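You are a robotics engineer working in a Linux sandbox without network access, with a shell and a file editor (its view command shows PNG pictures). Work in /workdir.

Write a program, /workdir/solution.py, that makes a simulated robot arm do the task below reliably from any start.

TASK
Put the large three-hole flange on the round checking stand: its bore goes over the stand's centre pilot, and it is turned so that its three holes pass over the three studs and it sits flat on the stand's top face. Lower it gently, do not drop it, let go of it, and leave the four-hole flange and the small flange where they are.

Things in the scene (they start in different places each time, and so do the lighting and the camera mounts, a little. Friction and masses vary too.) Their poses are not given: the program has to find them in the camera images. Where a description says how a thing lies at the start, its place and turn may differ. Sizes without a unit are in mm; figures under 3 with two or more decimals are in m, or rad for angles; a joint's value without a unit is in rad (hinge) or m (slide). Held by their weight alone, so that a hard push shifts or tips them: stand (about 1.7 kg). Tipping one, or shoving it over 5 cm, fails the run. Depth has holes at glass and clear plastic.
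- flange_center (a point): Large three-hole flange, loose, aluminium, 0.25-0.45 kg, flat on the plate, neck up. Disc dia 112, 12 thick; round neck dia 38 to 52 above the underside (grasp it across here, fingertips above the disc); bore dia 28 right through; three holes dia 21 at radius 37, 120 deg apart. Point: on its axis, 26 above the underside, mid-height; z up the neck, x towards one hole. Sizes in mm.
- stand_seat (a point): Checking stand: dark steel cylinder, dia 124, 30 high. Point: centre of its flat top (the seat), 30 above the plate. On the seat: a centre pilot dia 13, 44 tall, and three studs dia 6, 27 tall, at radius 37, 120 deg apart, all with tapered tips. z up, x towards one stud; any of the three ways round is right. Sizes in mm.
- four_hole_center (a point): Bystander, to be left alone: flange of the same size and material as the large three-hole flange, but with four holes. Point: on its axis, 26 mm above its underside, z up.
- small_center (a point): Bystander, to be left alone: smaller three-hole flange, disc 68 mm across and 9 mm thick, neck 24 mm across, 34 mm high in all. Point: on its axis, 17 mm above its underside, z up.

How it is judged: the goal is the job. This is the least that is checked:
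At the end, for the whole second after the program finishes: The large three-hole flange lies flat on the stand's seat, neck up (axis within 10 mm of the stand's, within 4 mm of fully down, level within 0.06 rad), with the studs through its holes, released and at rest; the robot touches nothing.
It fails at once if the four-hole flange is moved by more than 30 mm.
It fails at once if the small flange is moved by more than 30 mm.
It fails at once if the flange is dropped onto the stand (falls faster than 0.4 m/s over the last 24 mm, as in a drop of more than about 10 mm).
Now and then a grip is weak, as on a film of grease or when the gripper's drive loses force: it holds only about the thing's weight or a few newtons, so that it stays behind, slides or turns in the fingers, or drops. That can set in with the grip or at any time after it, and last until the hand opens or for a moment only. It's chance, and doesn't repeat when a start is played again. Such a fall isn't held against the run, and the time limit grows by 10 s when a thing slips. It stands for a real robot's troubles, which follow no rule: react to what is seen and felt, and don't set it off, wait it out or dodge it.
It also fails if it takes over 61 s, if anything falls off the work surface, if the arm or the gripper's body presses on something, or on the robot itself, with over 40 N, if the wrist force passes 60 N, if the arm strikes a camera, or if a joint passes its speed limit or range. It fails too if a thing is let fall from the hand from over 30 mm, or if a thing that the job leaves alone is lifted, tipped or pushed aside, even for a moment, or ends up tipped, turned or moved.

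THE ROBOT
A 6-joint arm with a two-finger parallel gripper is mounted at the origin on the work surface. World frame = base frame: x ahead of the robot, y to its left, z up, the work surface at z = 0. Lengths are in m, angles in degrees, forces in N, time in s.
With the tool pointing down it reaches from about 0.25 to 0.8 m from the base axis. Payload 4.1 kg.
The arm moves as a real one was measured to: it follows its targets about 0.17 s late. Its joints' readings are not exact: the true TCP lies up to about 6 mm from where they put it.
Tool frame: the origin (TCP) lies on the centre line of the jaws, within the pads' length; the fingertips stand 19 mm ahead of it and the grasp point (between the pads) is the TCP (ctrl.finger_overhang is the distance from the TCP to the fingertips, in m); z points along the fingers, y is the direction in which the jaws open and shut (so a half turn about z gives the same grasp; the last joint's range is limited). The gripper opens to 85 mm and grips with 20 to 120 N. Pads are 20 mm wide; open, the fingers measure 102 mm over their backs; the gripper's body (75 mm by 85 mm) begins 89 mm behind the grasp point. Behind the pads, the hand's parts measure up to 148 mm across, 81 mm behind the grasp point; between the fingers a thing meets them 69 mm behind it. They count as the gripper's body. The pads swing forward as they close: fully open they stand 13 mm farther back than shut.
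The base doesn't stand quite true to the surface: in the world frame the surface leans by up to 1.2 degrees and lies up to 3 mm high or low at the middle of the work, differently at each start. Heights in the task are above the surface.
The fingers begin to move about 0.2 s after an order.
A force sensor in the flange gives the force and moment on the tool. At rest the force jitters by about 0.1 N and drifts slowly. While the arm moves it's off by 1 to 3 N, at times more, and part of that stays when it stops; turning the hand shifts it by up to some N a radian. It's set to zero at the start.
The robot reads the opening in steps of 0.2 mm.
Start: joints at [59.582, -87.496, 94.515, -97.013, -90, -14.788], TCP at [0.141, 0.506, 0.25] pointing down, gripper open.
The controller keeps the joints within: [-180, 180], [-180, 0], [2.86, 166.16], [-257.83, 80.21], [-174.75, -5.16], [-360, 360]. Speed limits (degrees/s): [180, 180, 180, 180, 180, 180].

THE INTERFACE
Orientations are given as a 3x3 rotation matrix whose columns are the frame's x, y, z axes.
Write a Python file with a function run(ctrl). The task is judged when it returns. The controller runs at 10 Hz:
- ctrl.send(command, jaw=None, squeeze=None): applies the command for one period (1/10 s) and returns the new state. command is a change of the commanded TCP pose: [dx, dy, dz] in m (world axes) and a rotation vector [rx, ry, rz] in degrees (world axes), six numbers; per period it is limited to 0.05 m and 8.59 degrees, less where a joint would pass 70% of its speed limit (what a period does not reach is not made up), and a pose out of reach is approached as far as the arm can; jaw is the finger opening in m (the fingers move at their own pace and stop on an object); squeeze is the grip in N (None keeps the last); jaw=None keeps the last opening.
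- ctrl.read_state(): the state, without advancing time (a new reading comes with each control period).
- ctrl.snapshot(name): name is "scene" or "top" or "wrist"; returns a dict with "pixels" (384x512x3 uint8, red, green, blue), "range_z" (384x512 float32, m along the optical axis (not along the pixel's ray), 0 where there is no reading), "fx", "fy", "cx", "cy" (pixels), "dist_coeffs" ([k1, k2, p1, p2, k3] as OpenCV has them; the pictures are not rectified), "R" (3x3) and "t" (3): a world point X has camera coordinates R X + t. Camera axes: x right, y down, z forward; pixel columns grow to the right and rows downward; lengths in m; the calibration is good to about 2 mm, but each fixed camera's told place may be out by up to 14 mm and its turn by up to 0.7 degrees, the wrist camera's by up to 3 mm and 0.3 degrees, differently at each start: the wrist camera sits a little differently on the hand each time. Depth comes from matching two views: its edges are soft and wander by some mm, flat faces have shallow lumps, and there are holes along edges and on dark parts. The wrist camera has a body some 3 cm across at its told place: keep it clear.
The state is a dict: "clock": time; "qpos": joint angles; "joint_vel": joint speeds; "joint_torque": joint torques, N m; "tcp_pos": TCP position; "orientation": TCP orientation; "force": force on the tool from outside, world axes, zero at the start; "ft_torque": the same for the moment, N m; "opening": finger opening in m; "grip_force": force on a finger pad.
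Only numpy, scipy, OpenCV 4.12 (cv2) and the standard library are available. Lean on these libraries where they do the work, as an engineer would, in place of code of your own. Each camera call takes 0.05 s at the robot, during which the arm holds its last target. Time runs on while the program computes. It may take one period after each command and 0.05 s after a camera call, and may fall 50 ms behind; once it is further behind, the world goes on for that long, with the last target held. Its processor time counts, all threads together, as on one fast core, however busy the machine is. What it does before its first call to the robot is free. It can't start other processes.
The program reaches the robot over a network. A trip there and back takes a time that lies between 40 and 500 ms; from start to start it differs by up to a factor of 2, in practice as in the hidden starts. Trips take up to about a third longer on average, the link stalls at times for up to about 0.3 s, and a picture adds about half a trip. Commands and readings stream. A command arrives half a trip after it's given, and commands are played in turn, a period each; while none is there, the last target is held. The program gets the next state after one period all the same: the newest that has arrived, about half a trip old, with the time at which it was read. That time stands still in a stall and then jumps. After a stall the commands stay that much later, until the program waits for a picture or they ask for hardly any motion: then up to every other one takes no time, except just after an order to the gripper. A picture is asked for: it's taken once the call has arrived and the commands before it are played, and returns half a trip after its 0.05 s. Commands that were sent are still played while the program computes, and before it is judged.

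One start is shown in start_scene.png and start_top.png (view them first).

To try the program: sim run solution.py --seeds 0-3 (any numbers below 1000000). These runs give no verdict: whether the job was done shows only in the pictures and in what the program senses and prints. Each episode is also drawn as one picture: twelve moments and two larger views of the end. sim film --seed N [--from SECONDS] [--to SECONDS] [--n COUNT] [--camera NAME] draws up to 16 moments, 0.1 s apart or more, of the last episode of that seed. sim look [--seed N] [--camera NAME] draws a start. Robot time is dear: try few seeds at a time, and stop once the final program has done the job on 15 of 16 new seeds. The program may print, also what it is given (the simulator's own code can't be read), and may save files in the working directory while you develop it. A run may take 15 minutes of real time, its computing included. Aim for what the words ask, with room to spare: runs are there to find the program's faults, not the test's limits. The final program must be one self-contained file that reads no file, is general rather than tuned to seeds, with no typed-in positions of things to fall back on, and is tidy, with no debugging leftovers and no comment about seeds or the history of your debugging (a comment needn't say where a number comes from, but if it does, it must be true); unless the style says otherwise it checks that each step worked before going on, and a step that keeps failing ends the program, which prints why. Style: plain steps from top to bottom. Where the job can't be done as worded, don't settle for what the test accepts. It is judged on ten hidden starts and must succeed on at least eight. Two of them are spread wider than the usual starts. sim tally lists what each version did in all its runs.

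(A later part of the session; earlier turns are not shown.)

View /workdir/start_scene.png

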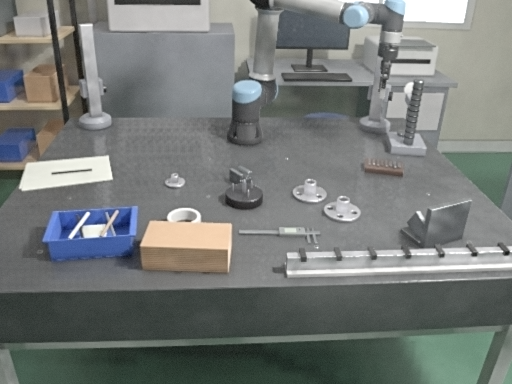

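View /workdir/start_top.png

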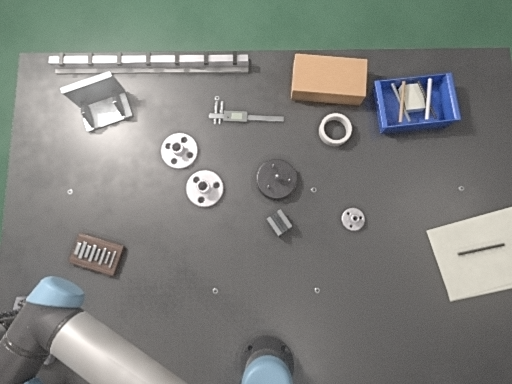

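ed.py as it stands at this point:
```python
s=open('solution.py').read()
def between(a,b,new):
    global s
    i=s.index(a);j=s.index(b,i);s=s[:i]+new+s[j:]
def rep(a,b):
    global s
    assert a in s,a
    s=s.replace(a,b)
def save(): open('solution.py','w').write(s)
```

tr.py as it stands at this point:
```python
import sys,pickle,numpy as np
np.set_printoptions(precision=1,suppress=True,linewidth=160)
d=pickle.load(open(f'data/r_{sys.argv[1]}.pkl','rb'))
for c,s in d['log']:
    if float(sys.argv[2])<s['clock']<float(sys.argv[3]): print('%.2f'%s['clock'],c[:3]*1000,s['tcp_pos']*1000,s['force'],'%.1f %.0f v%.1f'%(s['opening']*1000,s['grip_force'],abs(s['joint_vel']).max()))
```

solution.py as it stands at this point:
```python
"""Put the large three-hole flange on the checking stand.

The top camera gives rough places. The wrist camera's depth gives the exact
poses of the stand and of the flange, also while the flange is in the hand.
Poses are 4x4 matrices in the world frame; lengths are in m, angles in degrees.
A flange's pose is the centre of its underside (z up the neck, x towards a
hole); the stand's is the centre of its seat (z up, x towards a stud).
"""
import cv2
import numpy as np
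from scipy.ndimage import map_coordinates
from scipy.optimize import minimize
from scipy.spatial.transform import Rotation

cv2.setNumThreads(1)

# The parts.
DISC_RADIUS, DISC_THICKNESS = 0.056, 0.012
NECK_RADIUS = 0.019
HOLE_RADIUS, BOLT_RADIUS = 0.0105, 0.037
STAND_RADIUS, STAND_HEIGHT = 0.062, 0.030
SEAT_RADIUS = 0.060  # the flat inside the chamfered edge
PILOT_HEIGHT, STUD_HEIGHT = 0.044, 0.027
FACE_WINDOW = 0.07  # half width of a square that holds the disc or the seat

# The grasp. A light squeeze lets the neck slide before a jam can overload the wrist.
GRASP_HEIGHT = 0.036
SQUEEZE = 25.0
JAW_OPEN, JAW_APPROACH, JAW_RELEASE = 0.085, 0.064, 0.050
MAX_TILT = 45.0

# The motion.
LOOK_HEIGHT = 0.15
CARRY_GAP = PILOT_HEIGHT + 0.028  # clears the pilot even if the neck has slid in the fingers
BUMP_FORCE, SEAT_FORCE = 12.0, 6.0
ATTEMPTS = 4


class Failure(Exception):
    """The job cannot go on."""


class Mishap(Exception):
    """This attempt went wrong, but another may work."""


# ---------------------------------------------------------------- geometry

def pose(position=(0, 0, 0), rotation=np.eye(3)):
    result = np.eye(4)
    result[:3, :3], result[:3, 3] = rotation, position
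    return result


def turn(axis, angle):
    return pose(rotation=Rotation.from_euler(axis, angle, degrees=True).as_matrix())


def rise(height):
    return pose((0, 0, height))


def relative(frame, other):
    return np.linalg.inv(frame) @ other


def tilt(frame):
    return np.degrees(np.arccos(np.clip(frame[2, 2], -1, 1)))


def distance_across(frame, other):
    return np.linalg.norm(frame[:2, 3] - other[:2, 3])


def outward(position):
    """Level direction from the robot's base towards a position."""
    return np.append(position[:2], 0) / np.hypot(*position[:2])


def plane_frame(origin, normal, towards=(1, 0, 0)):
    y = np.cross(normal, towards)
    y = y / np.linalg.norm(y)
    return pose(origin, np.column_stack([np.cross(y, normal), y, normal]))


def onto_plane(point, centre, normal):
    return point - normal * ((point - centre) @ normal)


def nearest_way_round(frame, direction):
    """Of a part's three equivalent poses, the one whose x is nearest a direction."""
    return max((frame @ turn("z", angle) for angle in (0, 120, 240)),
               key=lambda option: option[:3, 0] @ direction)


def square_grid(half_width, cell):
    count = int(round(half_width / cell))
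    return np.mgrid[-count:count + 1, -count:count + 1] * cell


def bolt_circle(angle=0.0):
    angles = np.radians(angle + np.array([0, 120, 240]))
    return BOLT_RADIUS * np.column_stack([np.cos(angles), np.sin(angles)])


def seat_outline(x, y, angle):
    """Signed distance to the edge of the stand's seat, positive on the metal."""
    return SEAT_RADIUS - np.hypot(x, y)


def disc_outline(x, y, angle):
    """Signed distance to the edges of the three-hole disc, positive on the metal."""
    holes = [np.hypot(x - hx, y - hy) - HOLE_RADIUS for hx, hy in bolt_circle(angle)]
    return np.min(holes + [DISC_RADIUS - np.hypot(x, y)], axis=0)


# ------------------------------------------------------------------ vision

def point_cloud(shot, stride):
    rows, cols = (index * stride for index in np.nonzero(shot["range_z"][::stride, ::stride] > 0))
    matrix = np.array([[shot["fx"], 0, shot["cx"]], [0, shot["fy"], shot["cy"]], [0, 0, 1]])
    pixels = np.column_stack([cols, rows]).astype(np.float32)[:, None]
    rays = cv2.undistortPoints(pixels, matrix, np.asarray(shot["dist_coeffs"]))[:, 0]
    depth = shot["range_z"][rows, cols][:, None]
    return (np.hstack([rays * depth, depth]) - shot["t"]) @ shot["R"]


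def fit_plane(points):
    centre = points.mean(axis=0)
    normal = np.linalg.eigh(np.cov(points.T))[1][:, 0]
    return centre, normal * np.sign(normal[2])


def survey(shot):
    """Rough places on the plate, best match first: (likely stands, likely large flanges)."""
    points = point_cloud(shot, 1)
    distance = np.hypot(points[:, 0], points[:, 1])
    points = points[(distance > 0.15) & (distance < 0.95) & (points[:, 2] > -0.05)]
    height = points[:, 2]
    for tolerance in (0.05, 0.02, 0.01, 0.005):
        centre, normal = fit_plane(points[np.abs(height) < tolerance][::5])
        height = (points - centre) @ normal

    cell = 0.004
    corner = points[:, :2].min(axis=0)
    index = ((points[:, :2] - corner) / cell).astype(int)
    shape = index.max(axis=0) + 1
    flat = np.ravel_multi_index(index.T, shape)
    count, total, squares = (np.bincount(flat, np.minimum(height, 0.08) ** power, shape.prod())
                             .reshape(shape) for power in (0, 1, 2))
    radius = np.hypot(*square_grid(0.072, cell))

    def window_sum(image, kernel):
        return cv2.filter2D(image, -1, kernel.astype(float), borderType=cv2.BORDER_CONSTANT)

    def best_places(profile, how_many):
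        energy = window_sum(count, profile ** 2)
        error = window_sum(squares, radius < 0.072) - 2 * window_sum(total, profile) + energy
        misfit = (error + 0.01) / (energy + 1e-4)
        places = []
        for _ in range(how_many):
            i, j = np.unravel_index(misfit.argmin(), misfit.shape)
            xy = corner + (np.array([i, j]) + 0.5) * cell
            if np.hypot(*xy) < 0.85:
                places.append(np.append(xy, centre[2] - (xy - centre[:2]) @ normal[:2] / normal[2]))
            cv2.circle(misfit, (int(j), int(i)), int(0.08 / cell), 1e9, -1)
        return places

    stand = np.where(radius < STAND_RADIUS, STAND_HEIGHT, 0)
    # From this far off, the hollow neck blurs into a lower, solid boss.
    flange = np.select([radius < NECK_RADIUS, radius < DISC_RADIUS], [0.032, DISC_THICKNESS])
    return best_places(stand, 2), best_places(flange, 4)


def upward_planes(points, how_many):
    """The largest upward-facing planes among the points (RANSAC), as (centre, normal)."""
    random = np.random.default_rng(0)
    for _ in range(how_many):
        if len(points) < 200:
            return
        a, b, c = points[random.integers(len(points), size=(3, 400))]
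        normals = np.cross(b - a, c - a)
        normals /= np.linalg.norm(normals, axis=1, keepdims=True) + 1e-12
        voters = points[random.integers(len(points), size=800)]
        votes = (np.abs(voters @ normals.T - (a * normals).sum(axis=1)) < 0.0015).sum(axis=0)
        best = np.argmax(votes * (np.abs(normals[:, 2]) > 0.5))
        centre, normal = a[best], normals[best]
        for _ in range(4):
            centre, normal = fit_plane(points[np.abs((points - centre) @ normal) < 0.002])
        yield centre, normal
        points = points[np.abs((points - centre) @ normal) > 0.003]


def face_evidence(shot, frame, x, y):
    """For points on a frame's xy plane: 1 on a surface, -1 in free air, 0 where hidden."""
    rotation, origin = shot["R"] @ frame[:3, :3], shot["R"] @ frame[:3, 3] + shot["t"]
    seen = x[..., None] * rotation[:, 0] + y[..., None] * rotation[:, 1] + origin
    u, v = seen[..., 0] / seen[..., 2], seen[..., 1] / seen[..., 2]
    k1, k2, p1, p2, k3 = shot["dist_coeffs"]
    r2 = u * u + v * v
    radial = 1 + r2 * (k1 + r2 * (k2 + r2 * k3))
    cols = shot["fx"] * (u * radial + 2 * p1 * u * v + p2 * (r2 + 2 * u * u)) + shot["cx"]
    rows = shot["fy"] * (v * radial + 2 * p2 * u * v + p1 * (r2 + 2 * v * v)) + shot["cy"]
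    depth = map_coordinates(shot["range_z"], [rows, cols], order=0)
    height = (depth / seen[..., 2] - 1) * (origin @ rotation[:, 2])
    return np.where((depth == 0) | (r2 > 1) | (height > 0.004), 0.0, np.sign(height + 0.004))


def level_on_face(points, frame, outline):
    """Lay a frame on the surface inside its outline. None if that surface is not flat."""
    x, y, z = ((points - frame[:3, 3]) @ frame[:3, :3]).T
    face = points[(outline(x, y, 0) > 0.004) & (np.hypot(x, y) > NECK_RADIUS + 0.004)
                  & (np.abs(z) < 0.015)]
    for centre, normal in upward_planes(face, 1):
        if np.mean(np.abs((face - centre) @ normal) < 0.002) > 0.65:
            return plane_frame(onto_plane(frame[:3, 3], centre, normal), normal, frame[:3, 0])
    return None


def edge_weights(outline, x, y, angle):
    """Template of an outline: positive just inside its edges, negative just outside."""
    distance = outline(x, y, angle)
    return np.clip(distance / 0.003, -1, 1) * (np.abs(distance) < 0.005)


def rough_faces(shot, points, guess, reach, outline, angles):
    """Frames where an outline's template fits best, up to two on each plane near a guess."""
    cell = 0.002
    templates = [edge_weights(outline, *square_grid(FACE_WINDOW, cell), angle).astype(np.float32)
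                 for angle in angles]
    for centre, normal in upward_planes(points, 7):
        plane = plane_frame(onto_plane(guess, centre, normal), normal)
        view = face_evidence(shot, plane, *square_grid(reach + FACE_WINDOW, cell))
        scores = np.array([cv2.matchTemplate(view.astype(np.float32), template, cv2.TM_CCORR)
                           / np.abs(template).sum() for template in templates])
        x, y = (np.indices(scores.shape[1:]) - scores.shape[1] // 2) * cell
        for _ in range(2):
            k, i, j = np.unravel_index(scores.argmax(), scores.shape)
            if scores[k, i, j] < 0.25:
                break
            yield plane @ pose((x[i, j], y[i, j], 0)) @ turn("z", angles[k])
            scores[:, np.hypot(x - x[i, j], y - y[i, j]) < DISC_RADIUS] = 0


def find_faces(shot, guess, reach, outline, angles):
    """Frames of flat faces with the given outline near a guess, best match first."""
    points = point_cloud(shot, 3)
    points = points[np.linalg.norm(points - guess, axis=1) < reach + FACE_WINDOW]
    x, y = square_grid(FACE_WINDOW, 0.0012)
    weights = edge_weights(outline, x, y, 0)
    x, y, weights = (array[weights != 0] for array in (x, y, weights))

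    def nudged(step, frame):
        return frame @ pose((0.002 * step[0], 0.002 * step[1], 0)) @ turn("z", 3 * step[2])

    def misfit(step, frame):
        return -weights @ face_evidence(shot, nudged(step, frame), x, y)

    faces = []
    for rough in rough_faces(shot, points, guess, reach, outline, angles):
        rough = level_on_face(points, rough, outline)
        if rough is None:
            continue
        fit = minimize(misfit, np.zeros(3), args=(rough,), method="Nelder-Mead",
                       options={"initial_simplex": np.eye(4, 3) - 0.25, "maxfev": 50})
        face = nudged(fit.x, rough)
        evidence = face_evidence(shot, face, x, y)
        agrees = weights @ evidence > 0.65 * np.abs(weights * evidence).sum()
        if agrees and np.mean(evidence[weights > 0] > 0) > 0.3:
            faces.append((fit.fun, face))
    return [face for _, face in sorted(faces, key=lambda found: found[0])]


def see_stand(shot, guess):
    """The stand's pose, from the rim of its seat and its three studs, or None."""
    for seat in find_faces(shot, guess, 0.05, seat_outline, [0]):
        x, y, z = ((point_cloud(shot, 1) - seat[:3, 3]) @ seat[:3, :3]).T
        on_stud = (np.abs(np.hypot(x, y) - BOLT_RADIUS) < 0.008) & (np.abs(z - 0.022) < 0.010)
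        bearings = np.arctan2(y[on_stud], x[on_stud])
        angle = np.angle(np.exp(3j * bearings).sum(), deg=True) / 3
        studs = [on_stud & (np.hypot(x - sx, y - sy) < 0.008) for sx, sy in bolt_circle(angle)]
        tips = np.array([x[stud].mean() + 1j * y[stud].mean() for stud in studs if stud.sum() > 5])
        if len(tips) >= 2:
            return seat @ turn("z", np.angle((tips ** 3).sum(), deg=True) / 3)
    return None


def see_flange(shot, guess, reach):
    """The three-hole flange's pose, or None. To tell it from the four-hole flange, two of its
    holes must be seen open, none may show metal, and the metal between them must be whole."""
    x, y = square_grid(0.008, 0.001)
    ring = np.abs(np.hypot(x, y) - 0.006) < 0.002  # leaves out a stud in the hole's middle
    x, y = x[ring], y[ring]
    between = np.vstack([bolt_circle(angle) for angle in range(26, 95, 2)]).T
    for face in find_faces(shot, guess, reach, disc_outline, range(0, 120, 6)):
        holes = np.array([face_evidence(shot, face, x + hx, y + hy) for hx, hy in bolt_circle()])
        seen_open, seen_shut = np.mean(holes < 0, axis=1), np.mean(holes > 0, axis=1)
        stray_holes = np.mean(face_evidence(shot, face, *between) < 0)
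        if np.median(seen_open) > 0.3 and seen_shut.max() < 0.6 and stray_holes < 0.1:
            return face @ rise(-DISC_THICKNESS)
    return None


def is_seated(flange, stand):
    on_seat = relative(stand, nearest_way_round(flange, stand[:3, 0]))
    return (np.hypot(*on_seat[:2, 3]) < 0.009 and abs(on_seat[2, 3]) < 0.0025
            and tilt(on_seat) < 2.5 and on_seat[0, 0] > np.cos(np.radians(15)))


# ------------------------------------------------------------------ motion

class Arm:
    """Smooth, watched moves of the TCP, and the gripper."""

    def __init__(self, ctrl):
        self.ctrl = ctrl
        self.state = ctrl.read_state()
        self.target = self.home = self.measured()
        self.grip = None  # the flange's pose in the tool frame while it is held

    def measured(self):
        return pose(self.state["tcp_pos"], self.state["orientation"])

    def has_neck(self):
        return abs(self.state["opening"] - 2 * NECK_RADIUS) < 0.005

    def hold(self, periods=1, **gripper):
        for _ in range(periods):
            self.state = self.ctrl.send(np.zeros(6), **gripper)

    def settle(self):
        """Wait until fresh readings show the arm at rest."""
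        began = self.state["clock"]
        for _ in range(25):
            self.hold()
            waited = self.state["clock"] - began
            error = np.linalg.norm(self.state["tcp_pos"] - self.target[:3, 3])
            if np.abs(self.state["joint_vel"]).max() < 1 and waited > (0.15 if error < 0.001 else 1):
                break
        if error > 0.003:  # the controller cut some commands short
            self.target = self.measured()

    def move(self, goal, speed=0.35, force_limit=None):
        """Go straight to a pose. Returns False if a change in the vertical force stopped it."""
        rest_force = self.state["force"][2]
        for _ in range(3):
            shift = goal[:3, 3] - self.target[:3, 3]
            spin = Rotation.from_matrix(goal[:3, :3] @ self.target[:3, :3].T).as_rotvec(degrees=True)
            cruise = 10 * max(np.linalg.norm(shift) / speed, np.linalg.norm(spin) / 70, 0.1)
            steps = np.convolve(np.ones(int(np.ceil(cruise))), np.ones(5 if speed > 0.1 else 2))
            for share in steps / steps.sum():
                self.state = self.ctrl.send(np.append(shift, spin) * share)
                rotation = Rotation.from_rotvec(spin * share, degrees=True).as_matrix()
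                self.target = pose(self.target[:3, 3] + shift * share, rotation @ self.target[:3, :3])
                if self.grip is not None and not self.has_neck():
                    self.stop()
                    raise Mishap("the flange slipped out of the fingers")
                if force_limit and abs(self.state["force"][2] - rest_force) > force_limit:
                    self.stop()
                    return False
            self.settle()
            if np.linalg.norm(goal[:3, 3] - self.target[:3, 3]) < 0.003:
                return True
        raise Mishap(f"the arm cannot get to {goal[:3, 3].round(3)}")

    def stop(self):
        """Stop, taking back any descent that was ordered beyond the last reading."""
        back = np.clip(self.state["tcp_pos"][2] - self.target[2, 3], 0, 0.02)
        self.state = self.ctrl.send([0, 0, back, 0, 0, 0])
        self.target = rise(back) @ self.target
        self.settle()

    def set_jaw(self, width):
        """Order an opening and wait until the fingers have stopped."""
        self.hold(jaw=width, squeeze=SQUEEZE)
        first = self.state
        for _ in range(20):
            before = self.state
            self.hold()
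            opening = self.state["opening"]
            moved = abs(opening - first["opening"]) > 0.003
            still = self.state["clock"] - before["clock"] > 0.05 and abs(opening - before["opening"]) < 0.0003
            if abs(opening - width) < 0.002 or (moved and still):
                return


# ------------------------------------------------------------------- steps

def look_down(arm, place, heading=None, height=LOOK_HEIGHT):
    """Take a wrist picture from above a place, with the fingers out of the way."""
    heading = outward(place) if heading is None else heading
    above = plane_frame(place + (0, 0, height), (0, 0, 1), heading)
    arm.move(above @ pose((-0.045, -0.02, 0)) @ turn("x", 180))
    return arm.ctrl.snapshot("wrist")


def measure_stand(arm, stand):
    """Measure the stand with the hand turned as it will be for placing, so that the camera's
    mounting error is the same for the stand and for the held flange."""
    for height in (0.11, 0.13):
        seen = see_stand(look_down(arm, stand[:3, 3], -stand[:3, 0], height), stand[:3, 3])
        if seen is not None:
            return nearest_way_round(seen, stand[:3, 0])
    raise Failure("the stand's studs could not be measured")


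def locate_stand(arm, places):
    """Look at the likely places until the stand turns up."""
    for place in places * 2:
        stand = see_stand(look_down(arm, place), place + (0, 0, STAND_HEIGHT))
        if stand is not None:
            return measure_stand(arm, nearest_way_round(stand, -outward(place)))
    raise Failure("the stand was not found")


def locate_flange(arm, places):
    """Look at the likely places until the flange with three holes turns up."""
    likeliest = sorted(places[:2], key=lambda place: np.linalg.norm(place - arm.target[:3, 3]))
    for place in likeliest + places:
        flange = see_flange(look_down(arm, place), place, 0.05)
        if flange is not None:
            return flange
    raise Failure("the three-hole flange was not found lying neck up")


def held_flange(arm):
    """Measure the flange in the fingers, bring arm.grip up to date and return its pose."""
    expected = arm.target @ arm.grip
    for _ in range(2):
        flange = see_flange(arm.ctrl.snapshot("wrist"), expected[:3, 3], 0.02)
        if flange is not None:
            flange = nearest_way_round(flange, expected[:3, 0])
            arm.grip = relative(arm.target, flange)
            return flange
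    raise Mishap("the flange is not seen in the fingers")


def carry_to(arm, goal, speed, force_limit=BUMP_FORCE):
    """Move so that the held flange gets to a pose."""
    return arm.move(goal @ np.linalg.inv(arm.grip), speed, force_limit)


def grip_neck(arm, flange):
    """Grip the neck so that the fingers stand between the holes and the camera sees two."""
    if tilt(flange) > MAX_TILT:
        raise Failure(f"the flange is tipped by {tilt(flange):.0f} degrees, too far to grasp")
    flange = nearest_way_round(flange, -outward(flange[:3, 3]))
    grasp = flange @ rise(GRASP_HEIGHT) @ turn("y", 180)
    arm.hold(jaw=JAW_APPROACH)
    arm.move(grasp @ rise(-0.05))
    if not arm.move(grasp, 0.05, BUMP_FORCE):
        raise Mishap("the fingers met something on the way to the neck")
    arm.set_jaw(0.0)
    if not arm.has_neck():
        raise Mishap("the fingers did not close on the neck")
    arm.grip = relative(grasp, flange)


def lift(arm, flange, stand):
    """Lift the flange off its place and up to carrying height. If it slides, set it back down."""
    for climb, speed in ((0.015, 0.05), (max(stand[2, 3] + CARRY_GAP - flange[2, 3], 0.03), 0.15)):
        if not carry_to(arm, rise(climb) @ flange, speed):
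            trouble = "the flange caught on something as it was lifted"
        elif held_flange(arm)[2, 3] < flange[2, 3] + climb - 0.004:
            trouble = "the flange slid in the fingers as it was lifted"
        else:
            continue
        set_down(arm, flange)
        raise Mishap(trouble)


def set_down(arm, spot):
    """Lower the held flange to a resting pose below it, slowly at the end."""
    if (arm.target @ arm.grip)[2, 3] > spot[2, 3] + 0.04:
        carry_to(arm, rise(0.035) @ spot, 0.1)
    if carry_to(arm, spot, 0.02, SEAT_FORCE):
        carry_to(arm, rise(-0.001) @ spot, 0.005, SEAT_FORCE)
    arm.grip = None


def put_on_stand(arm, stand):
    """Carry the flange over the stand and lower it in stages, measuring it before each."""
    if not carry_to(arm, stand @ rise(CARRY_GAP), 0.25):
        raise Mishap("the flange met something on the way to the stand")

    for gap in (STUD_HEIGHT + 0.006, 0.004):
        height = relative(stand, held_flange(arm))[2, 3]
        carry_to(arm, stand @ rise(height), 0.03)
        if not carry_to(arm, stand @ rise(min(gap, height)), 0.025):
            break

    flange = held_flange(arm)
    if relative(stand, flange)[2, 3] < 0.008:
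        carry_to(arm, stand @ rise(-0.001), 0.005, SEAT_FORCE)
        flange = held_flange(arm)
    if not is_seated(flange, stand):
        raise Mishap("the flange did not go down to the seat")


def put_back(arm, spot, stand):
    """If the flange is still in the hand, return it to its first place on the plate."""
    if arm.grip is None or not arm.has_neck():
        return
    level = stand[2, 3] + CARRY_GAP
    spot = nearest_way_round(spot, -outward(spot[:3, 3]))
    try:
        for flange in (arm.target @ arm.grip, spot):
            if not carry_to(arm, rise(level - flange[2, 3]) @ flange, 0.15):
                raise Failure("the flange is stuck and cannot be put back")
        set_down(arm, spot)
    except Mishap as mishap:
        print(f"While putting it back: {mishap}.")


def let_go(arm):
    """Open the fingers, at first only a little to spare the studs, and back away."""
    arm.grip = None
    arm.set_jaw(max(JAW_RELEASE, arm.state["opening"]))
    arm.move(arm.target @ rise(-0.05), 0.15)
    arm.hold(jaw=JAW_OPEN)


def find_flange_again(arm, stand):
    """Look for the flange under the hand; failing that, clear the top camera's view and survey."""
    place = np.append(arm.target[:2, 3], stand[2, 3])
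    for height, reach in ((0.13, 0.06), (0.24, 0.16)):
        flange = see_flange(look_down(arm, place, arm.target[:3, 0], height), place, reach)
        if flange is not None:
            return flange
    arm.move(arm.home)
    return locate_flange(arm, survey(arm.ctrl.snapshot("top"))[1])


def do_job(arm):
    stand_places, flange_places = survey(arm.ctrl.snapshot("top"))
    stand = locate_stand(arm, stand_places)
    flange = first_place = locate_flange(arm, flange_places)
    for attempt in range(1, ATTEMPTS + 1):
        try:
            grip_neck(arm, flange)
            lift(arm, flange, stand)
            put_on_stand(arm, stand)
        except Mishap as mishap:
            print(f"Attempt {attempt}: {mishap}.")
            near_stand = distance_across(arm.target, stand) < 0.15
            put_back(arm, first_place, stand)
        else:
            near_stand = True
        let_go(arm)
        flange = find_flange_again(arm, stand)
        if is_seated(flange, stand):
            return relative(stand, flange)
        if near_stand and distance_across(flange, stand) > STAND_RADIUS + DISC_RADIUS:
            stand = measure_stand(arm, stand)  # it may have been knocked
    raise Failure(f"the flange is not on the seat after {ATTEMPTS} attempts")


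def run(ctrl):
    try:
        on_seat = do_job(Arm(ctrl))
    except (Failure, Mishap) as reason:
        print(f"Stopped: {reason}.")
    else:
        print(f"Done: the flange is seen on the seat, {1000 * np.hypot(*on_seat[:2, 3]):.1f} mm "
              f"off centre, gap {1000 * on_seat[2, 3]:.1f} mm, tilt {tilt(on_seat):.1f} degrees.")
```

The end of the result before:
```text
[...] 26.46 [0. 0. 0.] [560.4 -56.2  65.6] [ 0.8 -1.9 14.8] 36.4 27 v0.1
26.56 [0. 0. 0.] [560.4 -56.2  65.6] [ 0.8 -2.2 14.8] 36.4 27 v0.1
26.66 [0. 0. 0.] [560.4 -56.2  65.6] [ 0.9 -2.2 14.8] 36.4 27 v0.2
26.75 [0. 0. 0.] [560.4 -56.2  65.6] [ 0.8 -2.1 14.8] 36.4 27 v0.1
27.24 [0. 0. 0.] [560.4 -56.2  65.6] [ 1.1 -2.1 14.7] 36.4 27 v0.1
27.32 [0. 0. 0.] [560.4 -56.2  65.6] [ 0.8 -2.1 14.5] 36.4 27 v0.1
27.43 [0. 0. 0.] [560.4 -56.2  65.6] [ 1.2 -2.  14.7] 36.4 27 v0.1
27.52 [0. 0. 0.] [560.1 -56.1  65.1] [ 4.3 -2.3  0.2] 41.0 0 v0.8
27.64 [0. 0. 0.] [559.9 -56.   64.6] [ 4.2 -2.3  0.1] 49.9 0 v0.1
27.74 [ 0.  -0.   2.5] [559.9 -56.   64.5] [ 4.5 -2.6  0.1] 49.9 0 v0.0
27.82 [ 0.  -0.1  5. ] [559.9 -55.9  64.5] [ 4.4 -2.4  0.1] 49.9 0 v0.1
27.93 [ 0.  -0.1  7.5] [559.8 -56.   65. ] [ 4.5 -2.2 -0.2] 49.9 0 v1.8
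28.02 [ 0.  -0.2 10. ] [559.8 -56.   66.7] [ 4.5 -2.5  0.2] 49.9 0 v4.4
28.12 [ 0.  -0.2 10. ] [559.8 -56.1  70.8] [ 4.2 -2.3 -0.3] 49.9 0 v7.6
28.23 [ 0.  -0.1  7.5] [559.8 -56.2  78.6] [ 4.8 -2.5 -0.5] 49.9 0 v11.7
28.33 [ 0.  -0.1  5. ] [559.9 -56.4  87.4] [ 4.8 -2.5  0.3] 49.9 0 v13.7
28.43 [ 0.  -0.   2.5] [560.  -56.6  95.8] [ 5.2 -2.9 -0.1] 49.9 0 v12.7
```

```bash
cd /workdir; python3 - <<'E'
from ed import *
rep('def lift(arm, flange, stand):','def lift(arm, stand):')
rep('lift(arm, flange, stand)','lift(arm, stand)')
rep('''    for climb, speed in''','''    flange = arm.target @ arm.grip
    for climb, speed in''')
rep('rise(climb) @ flange, speed)','rise(climb) @ flange, speed, SNAG_FORCE)')
rep('BUMP_FORCE, SEAT_FORCE = 12.0, 6.0','SEAT_FORCE, BUMP_FORCE, SNAG_FORCE = 6.0, 12.0, 20.0')
rep('rise(-0.001)','rise(-0.0004)')
save()
E
cat > fault.txt <<'E'

_F={70032:('xy',.10),14852:('xy',.06),53961:('xy',.15),26604:('z',.06),81532:('blind',0)}
_st={'n':None}
_send=_C.send
def _fsend(s,cmd,**k):
    kind,v=_F.get(s.id,('none',0))
    if _st['n'] is None and _A and _L:
        r=_L[-1][1];d=r['tcp_pos']-_A[-1][:3,3]
        if r['grip_force']>5 and ((kind=='xy' and np.hypot(*d[:2])<v) or (kind=='z' and np.hypot(*d[:2])<.01 and d[2]-.036<v)):
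            _st['n']=0;k['jaw']=.041;print('INJECT',r['clock'],kind,v)
    elif _st['n'] is not None:
        _st['n']+=1
        if _st['n']==3 and kind!='blind': k['jaw']=0.
    _st['kind']=kind
    return _send(s,cmd,**k)
_C.send=_fsend
_hf2=held_flange
def held_flange(arm):
    T=_hf2(arm)
    if _st['kind']=='blind' and _st['n'] is None and abs(relative(_A[-1],T)[2,3]-.033)<.003:
        _st['n']=9;raise Mishap('INJECTED')
    return T
E
cat solution.py wrap.txt fault.txt > devf.py; sim run devf.py --seeds 1-5 | cut -c1-170
```

```text
seed 1: ran (33.01 s, 0.68 s of it while the program computed)
  peaks (forces smoothed over 0.04 s; joint_speed as a share of its limit): {'wrist_N': 6.93, 'joint_speed': 0.3}
  printed:
    4.6 stand [586.8  38.   32.9]
    6.5 see 0.05 None
    8.2 see 0.05 (array([461.7, 335.6,   4.5]), np.float64(0.8))
    13.2 held [ 1.3 -1.1 40.2] [ 0.2 -0.1 -0.4] on stand [ 212.  -244.3  -19.3] [-0.1 -0.1 25.5] F [-6.6 -0.5 -3.2] open 36.0 grip 26
    Attempt 1: the flange slid in the fingers as it was lifted.
    18.0 see 0.06 (array([461. , 336.1,   4.5]), np.float64(0.9))
    22.8 held [ 1.  -0.6 36.6] [-0.  -0.1 -1. ] on stand [ 212.9 -243.9  -15.6] [-0.1 -0.2 25.4] F [-6.4 -0.1 -3.3] open 36.2 grip 25
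    24.5 held [ 1.  -0.8 36.6] [-0.  -0.1 -0.5] on stand [ 214.8 -242.7   70.3] [-0.2 -0.1 23.8] F [-6.4  0.2 -3.8] open 36.2 grip 25
    INJECT 26.35 xy 0.1
    27.1 held [ -4.1   5.  108.3] [ 0.1 -0.   0.7] on stand [5.1 5.7 0.2] [-0.1  0.  -1.3] F [-8.3  1.9  0.1] open 35.0 grip 0
    Attempt 2: the flange slipped out of the fingers.
    31.2 see 0.06 (array([579.7,  34.4,  33. ]), np.float64(0.8))
    Done: the flange is seen on the seat, 7.9 mm off centre, gap -0.0 mm, tilt 0.0 degrees.
    id 70032
seed 2: ran (23.47 s, 0.42 s of it while the program computed)
  peaks (forces smoothed over 0.04 s; joint_speed as a share of its limit): {'wrist_N': 6.65, 'joint_speed': 0.34}
  printed:
    5.4 stand [646.9 -50.5  33.8]
    7.5 see 0.05 (array([ 425.9, -229. ,   -0.9]), np.float64(0.8))
    12.8 held [-0.3  1.7 36.7] [-0.1 -0.  -0.7] on stand [284.6  28.7 -16.9] [ -0.   -0.1 -82.6] F [-3.8 -0.5 -2.5] open 36.2 grip 25
    14.7 held [-0.4  1.7 36.7] [-0.1 -0.1  0.7] on stand [281.8  28.3  75.5] [ -0.1  -0.1 -84.7] F [-3.3 -0.  -3. ] open 36.2 grip 25
    INJECT 16.6583 xy 0.06
    17.4 held [  0.4  -4.9 108.7] [-0.2  0.  -0.6] on stand [-0.8 -6.7  0. ] [0.1 0.1 1.2] F [-1.4 -1.1  0.1] open 41.0 grip 0
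    Attempt 1: the flange slipped out of the fingers.
    21.6 see 0.06 (array([643.4, -45. ,  33.8]), np.float64(0.8))
    Done: the flange is seen on the seat, 6.5 mm off centre, gap -0.0 mm, tilt 0.1 degrees.
    id 14852
seed 3: ran (47.83 s, 1.11 s of it while the program computed)
  peaks (forces smoothed over 0.04 s; joint_speed as a share of its limit): {'wrist_N': 7.63, 'joint_speed': 0.28}
  printed:
    5.0 stand [ 599.  -107.5   34.5]
    6.9 see 0.05 None
    9.6 see 0.05 (array([647.2, 210.1,   8.1]), np.float64(1.4))
    14.7 held [ 0.4  1.3 36.9] [-0.1 -0.2 -1.5] on stand [ 116.9 -298.3  -16.5] [ 0.1 -0.4 68.1] F [ 0.1 -0.9 -4.3] open 36.2 grip 25
    16.8 held [ 0.4  0.9 36.9] [-0.1 -0.2 -1. ] on stand [ 117.  -300.5   67.8] [-0.2 -0.4 66.1] F [ 0.5 -1.1 -4.3] open 36.2 grip 25
    INJECT 18.4167 xy 0.15
    Attempt 1: the flange is not seen in the fingers.
    23.2 see 0.06 None
    25.0 see 0.16 (array([609. ,  47.3,   6.5]), np.float64(1.3))
    31.8 held [ 1.5  1.2 37.6] [ 0.1  0.  -0.5] on stand [  67.8 -137.5  -16.3] [ 0.1 -0.3  6.3] F [-0.1 -2.8 -4. ] open 36.2 grip 25
    33.7 held [ 1.4  0.8 37.6] [ 0.1 -0.   0.1] on stand [  67.9 -140.7   70.1] [ 0.2 -0.4  5.2] F [-0.1 -2.6 -4.2] open 36.2 grip 25
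    35.6 held [ 1.4  1.2 37.6] [ 0.3  0.  -0. ] on stand [ 0.2  0.4 71.9] [0.1 0.5 0.6] F [ 0.  -2.9 -4. ] open 36.2 grip 25
    38.6 held [ 1.4  1.2 37.5] [ 0.1  0.  -0.2] on stand [-0.2  0.1 32.9] [0.3 0.4 0.6] F [-0.2 -3.1 -3.9] open 36.2 grip 25
    41.1 held [ 1.5  1.5 37.5] [0.1 0.1 0.3] on stand [-0.4  0.6  3.9] [ 0.3  0.4 -0.1] F [-0.5 -2.8 -3.7] open 36.2 grip 25
    42.7 held [ 1.4  0.9 36.9] [ 0.1 -0.5  0.2] on stand [-0.3 -0.3  0.1] [ 0.2 -0.2  0.5] F [ 0.  -2.8 -0.1] open 36.2 grip 26
    46.0 see 0.06 (array([ 598.7, -106.7,   34.6]), np.float64(1.4))
    Done: the flange is seen on the seat, 1.2 mm off centre, gap 0.2 mm, tilt 0.4 degrees.
    id 53961
seed 4: ran (25.35 s, 0.38 s of it while the program computed)
  peaks (forces smoothed over 0.04 s; joint_speed as a share of its limit): {'wrist_N': 32.91, 'joint_speed': 0.32}
  printed:
    5.4 stand [610.6 -75.4  32.6]
    7.6 see 0.05 (array([550.8, 223. ,   1.9]), np.float64(0.6))
    12.4 held [ 0.9  1.4 35.9] [-0. -0. -1.] on stand [ -95.4 -287.9  -14.3] [-0.2  0.1 -9. ] F [-0.3  4.2 -2.9] open 36.4 grip 25
    14.3 held [ 0.9  1.3 35.9] [-0.1  0.  -1. ] on stand [ -93.6 -289.3   73.3] [ -0.2   0.1 -10. ] F [-0.1  4.3 -3.3] open 36.4 grip 25
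    17.0 held [ 1.1  0.8 35.8] [-0.1 -0.1 -1. ] on stand [-0.3 -0.5 72.1] [ 0.  -0.1 -0.1] F [-0.6  3.4 -2.9] open 36.4 grip 25
    INJECT 18.7833 z 0.06
    Attempt 1: the flange slipped out of the fingers.
    23.5 see 0.06 (array([604. , -69.3,  32.6]), np.float64(0.7))
    Done: the flange is seen on the seat, 9.0 mm off centre, gap -0.0 mm, tilt 0.1 degrees.
    id 26604
seed 5: ran (66.72 s, 1.14 s of it while the program computed)
  peaks (forces smoothed over 0.04 s; joint_speed as a share of its limit): {'wrist_N': 12.76, 'joint_speed': 0.48}
  printed:
    4.9 stand [561.6 -58.1  29.6]
    7.0 see 0.05 (array([ 366.5, -249.5,   -4.7]), np.float64(0.8))
    12.4 held [ 2.9  1.9 36. ] [ 0.1  0.1 -0.2] on stand [129.  239.4 -15.3] [ 0.1 -0.1 32.6] F [ 3.4 -0.8 -2.7] open 36.4 grip 25
    14.4 held [ 2.7  1.8 36. ] [0.1 0.1 1.5] on stand [132.7 237.9  75.9] [ 0.2 -0.  30.9] F [ 3.6 -0.8 -2.5] open 36.4 grip 25
    16.9 held [ 2.6  2.  36.1] [0.1 0.1 0.1] on stand [ 0.   0.1 71.9] [ 0.  -0.1  1.4] F [ 4.1 -2.6 -2.4] open 36.4 grip 25
    20.1 held [ 2.5  2.  36. ] [0.  0.  0.2] on stand [ 0.2  0.1 33. ] [ 0.1 -0.  -0.1] F [ 4.3 -2.4 -2.4] open 36.4 grip 25
    Attempt 1: INJECTED.
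    31.7 see 0.06 (array([ 366. , -249.7,   -4.6]), np.float64(0.7))
    39.8 held [ 0.6  1.8 50.6] [  0.    0.1 -14.2] on stand [131.5 241.  -29.9] [ 0.2  0.  44.9] F [ 3.3 -0.8 -1.7] open 35.6 grip 17
    Attempt 2: the flange slid in the fingers as it was lifted.
    44.7 see 0.06 (array([ 365.4, -249.9,   -4.7]), np.float64(0.8))
    49.6 held [ 1.5  1.7 36. ] [ 0.   0.1 -0.2] on stand [131.2 240.8 -15.3] [ 0.1 -0.  31.6] F [ 3.1 -1.1 -2.4] open 36.4 grip 25
    51.5 held [ 1.5  1.7 36. ] [ 0.1  0.  -0.5] on stand [133.4 238.6  75.9] [ 0.2 -0.2 31.6] F [ 3.4 -0.8 -2.9] open 36.4 grip 25
    54.0 held [ 1.8  1.9 36. ] [ 0.   0.  -1.1] on stand [-0.5  0.2 71.8] [ 0.1 -0.2  0. ] F [ 4.3 -2.7 -2.2] open 36.4 grip 25
    57.2 held [ 1.5  1.9 36. ] [ 0.   0.  -1.8] on stand [ 0.1  0.1 32.9] [-0.  -0.2  0.1] F [ 4.4 -2.5 -2.4] open 36.4 grip 25
    60.0 held [ 1.8  2.4 36. ] [ 0.   0.  -1.7] on stand [-0.3  0.6  3.9] [ 0.  -0.2 -0.7] F [ 4.1 -2.1 -2.3] open 36.4 grip 25
    61.5 held [ 2.   2.  35.1] [ 0.1  0.1 -1.6] on stand [-0.3 -0.2  0.4] [-0.1 -0.1 -0.6] F [ 2.8 -2.5  5.2] open 36.4 grip 26
    64.9 see 0.06 (array([561.1, -57.5,  29.5]), np.float64(0.9))
    Done: the flange is seen on the seat, 0.9 mm off centre, gap 0.0 mm, tilt 0.3 degrees.
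    id 81532
seed 1 drawn, picture: /workdir/pics/film_18_1.png
seed 2 drawn, picture: /workdir/pics/film_18_2.png
seed 3 drawn, picture: /workdir/pics/film_18_3.png
seed 4 drawn, picture: /workdir/pics/film_18_4.png
seed 5 drawn, picture: /workdir/pics/film_18_5.png
5 run
```

```bash
cd /workdir; python3 tr.py 26604 18.3 20.6; python3 - <<'E'
import pickle,glob,numpy as np
for f in glob.glob('data/r_*'):
    L=pickle.load(open(f,'rb'))['log'];out=[];run=[]
    for i,(c,s) in enumerate(L):
        if -.0026<c[2]<-.001 and s['grip_force']>20:
            if not run: b=L[i-1][1]['force'][2]
            run.append(s['force'][2]-b)
        elif run: out.append((len(run),round(min(run),1),round(max(run),1)));run=[]
    print(f,[tuple(map(float,o)) for o in out])
E
```

```text
18.39 [-0.  -0.  -2.4] [610.1 -74.6 137.6] [-0.4  2.9 -2.7] 36.4 25 v2.6
18.48 [-0.  -0.  -2.4] [610.  -74.6 135.6] [-0.3  3.5 -2.9] 36.4 25 v3.0
18.58 [-0.  -0.  -2.4] [610.  -74.6 133.2] [-0.7  3.2 -2.7] 36.4 25 v3.3
18.69 [-0.  -0.  -2.4] [610.  -74.6 130.6] [-0.9  3.4 -2.5] 36.4 25 v3.4
18.78 [-0.  -0.  -2.4] [610.  -74.7 128.4] [-0.7  3.2 -2.9] 36.4 25 v3.3
18.88 [-0.  -0.  -2.4] [609.9 -74.7 126. ] [-0.8  3.  -2.4] 36.4 25 v3.4
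18.98 [-0.  -0.  -2.4] [609.9 -74.7 123.5] [-0.4  3.  -2.6] 36.4 25 v3.4
19.09 [-0.  -0.  -2.4] [609.9 -74.7 120.9] [-0.4  3.2 -2.8] 36.4 25 v3.4
19.19 [-0.  -0.  -2.4] [609.9 -74.7 118.4] [-0.6  3.5 -2.5] 37.0 16 v3.3
19.27 [-0.  -0.  -2.4] [610.  -74.8 116.7] [-0.4  3.5  0.1] 41.0 0 v3.4
19.38 [-0.  -0.  -2.4] [610.  -74.8 114.3] [-0.4  3.4  0.5] 41.0 0 v3.5
19.47 [-0.  -0.  -2.4] [610.  -74.8 112. ] [-0.6  3.4  0.2] 41.0 0 v3.4
19.58 [-0.  -0.  -1.2] [609.9 -74.8 109.2] [-0.5  3.3  0.2] 27.7 0 v3.4
19.68 [0.  0.  7.8] [610.1 -75.  106.9] [ 1.9 -0.1 11.8] 12.5 5 v4.3
19.78 [0. 0. 0.] [611.3 -76.2 106.3] [-0.6 -0.4 26. ] 0.4 13 v2.4
19.88 [0. 0. 0.] [611.4 -76.2 106.2] [-3.1 -1.1 29.1] 0.0 14 v1.4
19.98 [0. 0. 0.] [610.5 -75.5 106.9] [-0.4  3.3  0.4] 0.0 0 v6.5
20.08 [0. 0. 0.] [609.9 -74.9 108.1] [-0.2  3.2 -0.1] 0.0 0 v1.7
20.18 [0. 0. 0.] [609.9 -74.9 108.8] [-0.3  3.3  0.2] 0.0 0 v0.7
20.28 [0. 0. 0.] [609.9 -74.9 109.1] [-0.3  3.3  0.1] 0.0 0 v0.3
20.38 [0. 0. 0.] [609.9 -74.9 109.2] [-0.3  3.2 -0.2] 0.0 0 v0.1
20.48 [0. 0. 0.] [609.9 -74.9 109.2] [-0.2  3.2  0. ] 0.0 0 v0.1
20.57 [0. 0. 0.] [609.8 -74.9 109.2] [-0.3  3.4 -0.1] 0.0 0 v0.1
data/r_81532.pkl [(17.0, 0.0, 0.8), (17.0, -0.5, 0.5), (17.0, -0.3, 0.4), (13.0, -0.2, 0.4)]
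data/r_53961.pkl [(17.0, -0.2, 0.4), (13.0, -0.2, 0.3)]
data/r_14852.pkl []
data/r_70032.pkl [(5.0, -0.0, 0.4)]
data/r_26604.pkl [(12.0, -0.2, 0.3)]
```

```bash
cd /workdir; python3 - <<'E'
from ed import *
rep('GRASP_HEIGHT = 0.036\n','GRASP_HEIGHT = 0.036  # TCP above the underside: fingertips just above the disc\nHIGH_GRASP_HEIGHT = 0.048  # fingertips above studs that stand through the holes\n')
rep('SEAT_FORCE, BUMP_FORCE','UNLOAD_FORCE = 1.8  # less than the lightest flange weighs\nSEAT_FORCE, BUMP_FORCE')
rep('def grip_neck(arm, flange):','def grip_neck(arm, flange, stand):')
rep('    grasp = flange @ rise(GRASP_HEIGHT) @ turn("y", 180)','''    among_studs = distance_across(flange, stand) < 0.05
    grasp = flange @ rise(HIGH_GRASP_HEIGHT if among_studs else GRASP_HEIGHT) @ turn("y", 180)''')
between('def put_on_stand','def put_back','''def bring_over_stand(arm, stand):
    """Carry the flange to above the pilot, with its holes over the studs."""
    if not carry_to(arm, stand @ rise(CARRY_GAP), 0.25):
        raise Mishap("the flange met something on the way to the stand")


def lower_onto_seat(arm, stand):
    """Lower the flange in stages, measuring and aligning it before each. A stage ends early if
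    the flange's weight comes off the hand, as it does when the flange slips or touches."""
    stand = nearest_way_round(stand, (arm.target @ arm.grip)[:3, 0])
    hanging_force = arm.state["force"][2]
    for _ in range(8):
        height = relative(stand, held_flange(arm))[2, 3]
        if height < 0.007:
            carry_to(arm, stand @ rise(-0.0004), 0.005, SEAT_FORCE)
            if is_seated(held_flange(arm), stand):
                return
            break
        if arm.state["force"][2] - hanging_force > SEAT_FORCE:
            break
        carry_to(arm, stand @ rise(height), 0.03)
        gap = STUD_HEIGHT + 0.006 if height > STUD_HEIGHT + 0.009 else 0.004
        carry_to(arm, stand @ rise(gap), 0.025, UNLOAD_FORCE)
    raise Mishap("the flange did not go down to the seat")


''')
rep('''    for _ in range(2):
        flange = see_flange(arm.ctrl''','''    for _ in range(2):
        if not arm.has_neck():
            raise Mishap("the flange slipped out of the fingers")
        flange = see_flange(arm.ctrl''')
between('def do_job','def run','''def do_job(arm):
    """Returns the flange's pose on the seat, as seen after letting go."""
    stand_places, flange_places = survey(arm.ctrl.snapshot("top"))
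    stand = locate_stand(arm, stand_places)
    flange = first_place = locate_flange(arm, flange_places)

    for attempt in range(1, ATTEMPTS + 1):
        try:
            grip_neck(arm, flange, stand)
            if is_seated(flange, stand):  # it slipped onto the seat and only needs centring
                carry_to(arm, rise(0.004) @ arm.target @ arm.grip, 0.02, SNAG_FORCE)
            else:
                lift(arm, stand)
                bring_over_stand(arm, stand)
            lower_onto_seat(arm, stand)
        except Mishap as mishap:
            print(f"Attempt {attempt}: {mishap}.")
            near_stand = distance_across(arm.target, stand) < 0.15
            put_back(arm, first_place, stand)
        else:
            near_stand = True
        let_go(arm)

        flange = find_flange_again(arm, stand)
        if is_seated(flange, stand) and distance_across(flange, stand) < 0.004:
            return relative(stand, flange)
        if near_stand and distance_across(flange, stand) > STAND_RADIUS + DISC_RADIUS:
            stand = measure_stand(arm, stand)  # it may have been knocked
    raise Failure(f"the flange is not centred on the seat after {ATTEMPTS} attempts")


''')
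rep("on_seat[:2, 3]) < 0.009","on_seat[:2, 3]) < 0.012")
rep("def is_seated(flange, stand):\n",'def is_seated(flange, stand):\n    """Whether the flange lies flat on the seat with the studs through its holes."""\n')
rep("ATTEMPTS = 4","ATTEMPTS = 5")
save()
E
sed -i "s/^_F=.*/_F={70032:('xy',.13),14852:('xy',.105),53961:('xy',.12),26604:('z',.06),81532:('xy',.14)}/" fault.txt
cat solution.py wrap.txt fault.txt > devf.py; sim run devf.py --seeds 1-5 | cut -c1-170
```

```text
seed 1: ran (22.69 s, 0.39 s of it while the program computed)
  peaks (forces smoothed over 0.04 s; joint_speed as a share of its limit): {'wrist_N': 5.61, 'joint_speed': 0.3}
  printed:
    4.6 stand [586.8  38.   32.9]
    6.5 see 0.05 None
    8.2 see 0.05 (array([462. , 335.7,   4.5]), np.float64(0.9))
    13.1 held [ 1.2 -0.8 36.5] [ 0.1 -0.   0.2] on stand [ 211.8 -244.1  -15.5] [-0.2 -0.2 25.4] F [-6.2 -0.2 -3.4] open 36.2 grip 25
    15.0 held [ 1.5 -0.7 36.5] [ 0.1 -0.  -0.7] on stand [ 213.4 -242.5   70.4] [-0.1 -0.1 26.6] F [-6.4 -0.1 -3.6] open 36.2 grip 25
    INJECT 16.675 xy 0.13
    Attempt 1: the flange slipped out of the fingers.
    20.9 see 0.06 (array([586.1,  34.5,  32.9]), np.float64(0.8))
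    Done: the flange is seen on the seat, 3.5 mm off centre, gap -0.0 mm, tilt 0.0 degrees.
    id 70032
seed 2: ran (32.91 s, 0.64 s of it while the program computed)
  peaks (forces smoothed over 0.04 s; joint_speed as a share of its limit): {'wrist_N': 6.77, 'joint_speed': 0.34}
  printed:
    5.4 stand [646.9 -50.5  33.8]
    7.5 see 0.05 (array([ 426.1, -229.1,   -0.9]), np.float64(0.8))
    12.6 held [-0.4  1.5 36.6] [-0.1  0.1 -1.4] on stand [284.3  28.7 -16.9] [  0.1  -0.2 -82.2] F [-3.7 -0.6 -3. ] open 36.2 grip 25
    14.6 held [-0.7  1.7 36.6] [-0.1  0.  -0.9] on stand [281.9  28.3  75.5] [ -0.2  -0.2 -84.1] F [-3.7  0.  -2.7] open 36.2 grip 25
    INJECT 16.3833 xy 0.105
    Attempt 1: the flange slipped out of the fingers.
    20.7 see 0.06 (array([650.8, -45.2,  33.8]), np.float64(0.9))
    25.4 held [ 0.7  1.  48.9] [ 0.  -0.1 -0.2] on stand [-6.9 -1.3  3.1] [ 0.   0.1 -0.2] F [-1.1 -1.3 -2.8] open 35.8 grip 25
    27.7 held [ 1.5  1.5 48.5] [-0.1 -0.  -2.1] on stand [-0.8  0.5 -0.1] [0.1 0.1 1.9] F [-1.1 -1.2 -2.6] open 35.8 grip 25
    31.0 see 0.06 (array([647. , -50.9,  33.7]), np.float64(0.8))
    Done: the flange is seen on the seat, 0.4 mm off centre, gap -0.1 mm, tilt 0.1 degrees.
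    id 14852
seed 3: ran (34.03 s, 0.68 s of it while the program computed)
  peaks (forces smoothed over 0.04 s; joint_speed as a share of its limit): {'wrist_N': 6.72, 'joint_speed': 0.28}
  printed:
    5.0 stand [ 599.4 -107.5   34.7]
    6.9 see 0.05 None
    9.7 see 0.05 (array([647. , 210.1,   8.1]), np.float64(1.4))
    14.8 held [ 0.9  0.7 36.9] [-0.  -0.2  0.2] on stand [ 115.9 -299.5  -16.2] [ 0.1 -0.3 67.8] F [ 0.3 -1.1 -4.2] open 36.2 grip 25
    16.8 held [ 0.8  1.1 36.9] [-0.  -0.2  0.4] on stand [ 115.2 -300.3   68.2] [-0.  -0.1 67.8] F [ 0.5 -1.  -4.7] open 36.2 grip 25
    INJECT 18.55 xy 0.12
    Attempt 1: the flange slipped out of the fingers.
    22.3 see 0.06 (array([ 594.8, -107.9,   34.5]), np.float64(1.4))
    26.9 held [ 0.2  0.8 49.1] [-0.1 -0.6 -0.7] on stand [3.6 3.4 2.9] [ 0.3 -0.6 -4.3] F [-0.  -2.9 -4.1] open 35.6 grip 25
    28.8 held [-0.3  1.4 48.6] [-0.  -0.6 -0.7] on stand [0.5 0.5 0.1] [-0.1  0.  -0. ] F [-0.7 -2.5 -1.4] open 35.6 grip 26
    32.2 see 0.06 (array([ 598.9, -107.2,   34.6]), np.float64(1.5))
    Done: the flange is seen on the seat, 0.5 mm off centre, gap -0.0 mm, tilt 0.1 degrees.
    id 53961
seed 4: ran (25.13 s, 0.44 s of it while the program computed)
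  peaks (forces smoothed over 0.04 s; joint_speed as a share of its limit): {'wrist_N': 6.03, 'joint_speed': 0.33}
  printed:
    5.5 stand [610.5 -75.4  32.6]
    7.8 see 0.05 (array([551. , 222.7,   1.9]), np.float64(0.6))
    12.7 held [ 0.7  1.2 35.8] [-0.1 -0.1 -0.4] on stand [ -94.1 -288.1  -14.4] [-0.1 -0.  -9.2] F [-0.5  4.2 -2.9] open 36.4 grip 25
    14.6 held [ 0.8  1.3 35.9] [-0.1 -0.1 -0.3] on stand [ -92.6 -289.2   73.2] [-0.1  0.  -9.7] F [-0.1  4.  -2.7] open 36.4 grip 25
    17.2 held [ 0.9  1.2 35.9] [ 0.  -0.1 -0.3] on stand [-0.1 -0.1 72. ] [-0.1  0.   0. ] F [-0.8  3.5 -2.7] open 36.4 grip 25
    INJECT 18.875 z 0.06
    Attempt 1: the flange slipped out of the fingers.
    23.3 see 0.06 (array([607. , -74.3,  32.5]), np.float64(0.6))
    Done: the flange is seen on the seat, 3.6 mm off centre, gap -0.1 mm, tilt 0.1 degrees.
    id 26604
seed 5: ran (50.79 s, 0.97 s of it while the program computed)
  peaks (forces smoothed over 0.04 s; joint_speed as a share of its limit): {'wrist_N': 13.62, 'joint_speed': 0.32}
  printed:
    4.9 stand [561.3 -58.2  29.6]
    7.0 see 0.05 (array([ 366.8, -249.4,   -4.7]), np.float64(0.8))
    12.6 held [ 2.1  1.8 50.6] [-0.1 -0.  -0.2] on stand [126.9 240.7 -30. ] [ 0.2 -0.  32.5] F [ 3.4 -1.1 -1.7] open 36.6 grip 15
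    Attempt 1: the flange slid in the fingers as it was lifted.
    17.1 see 0.06 (array([ 366.4, -249.7,   -4.7]), np.float64(0.6))
    21.9 held [ 0.9  1.9 36. ] [ 0.2  0.2 -1.6] on stand [128.1 241.9 -15.4] [ 0.1  0.  33.3] F [ 3.6 -0.9 -2.8] open 36.4 grip 25
    23.9 held [ 1.1  1.3 36. ] [ 0.1  0.1 -0.8] on stand [130.2 238.5  75.9] [ 0.5 -0.2 30.8] F [ 3.5 -1.2 -2.7] open 36.4 grip 25
    INJECT 25.3917 xy 0.14
    Attempt 2: the flange slipped out of the fingers.
    29.7 see 0.06 (array([556.6, -59.9,  49.3]), np.float64(21.6))
    35.0 held [ 1.2  2.1 49.4] [-0.3  0.2 -0.2] on stand [ 2.6  3.5 32.7] [-19.2  -7.1  19.3] F [ 4.4 -4.  -2.5] open 35.8 grip 25
    36.6 held [ 1.5  2.4 49.3] [-0.3  0.1  0.6] on stand [ 3.8  2.  72. ] [-19.4  -7.6  18.3] F [ 4.6 -4.2 -2.7] open 35.8 grip 25
    38.5 held [ 1.1  2.1 49.3] [-0.2  0.1  0.8] on stand [ 0.4 -0.3 72. ] [-0.1 -0.  -0.1] F [ 4.1 -2.9 -2.9] open 35.8 grip 25
    41.4 held [ 1.1  2.  49.3] [-0.3  0.  -0.6] on stand [ 0.1 -0.1 33. ] [ 0.1 -0.   1.4] F [ 4.4 -2.5 -2. ] open 35.8 grip 25
    44.0 held [ 0.7  2.3 49.3] [-0.3  0.2 -0.2] on stand [0.4 0.2 4. ] [-0.   0.2 -0.4] F [ 4.2 -2.6 -2.4] open 35.8 grip 25
    45.6 held [ 1.4  2.2 48.6] [-0.2  0.2 -0.6] on stand [-0.7 -0.   0.3] [-0.   0.   0.3] F [ 3.1 -2.3  2.8] open 35.8 grip 26
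    49.0 see 0.06 (array([561.2, -58.2,  29.5]), np.float64(0.9))
    Done: the flange is seen on the seat, 0.1 mm off centre, gap -0.1 mm, tilt 0.1 degrees.
    id 81532
seed 1 drawn, picture: /workdir/pics/film_23_1.png
seed 2 drawn, picture: /workdir/pics/film_23_2.png
seed 3 drawn, picture: /workdir/pics/film_23_3.png
seed 4 drawn, picture: /workdir/pics/film_23_4.png
seed 5 drawn, picture: /workdir/pics/film_23_5.png
5 run
```

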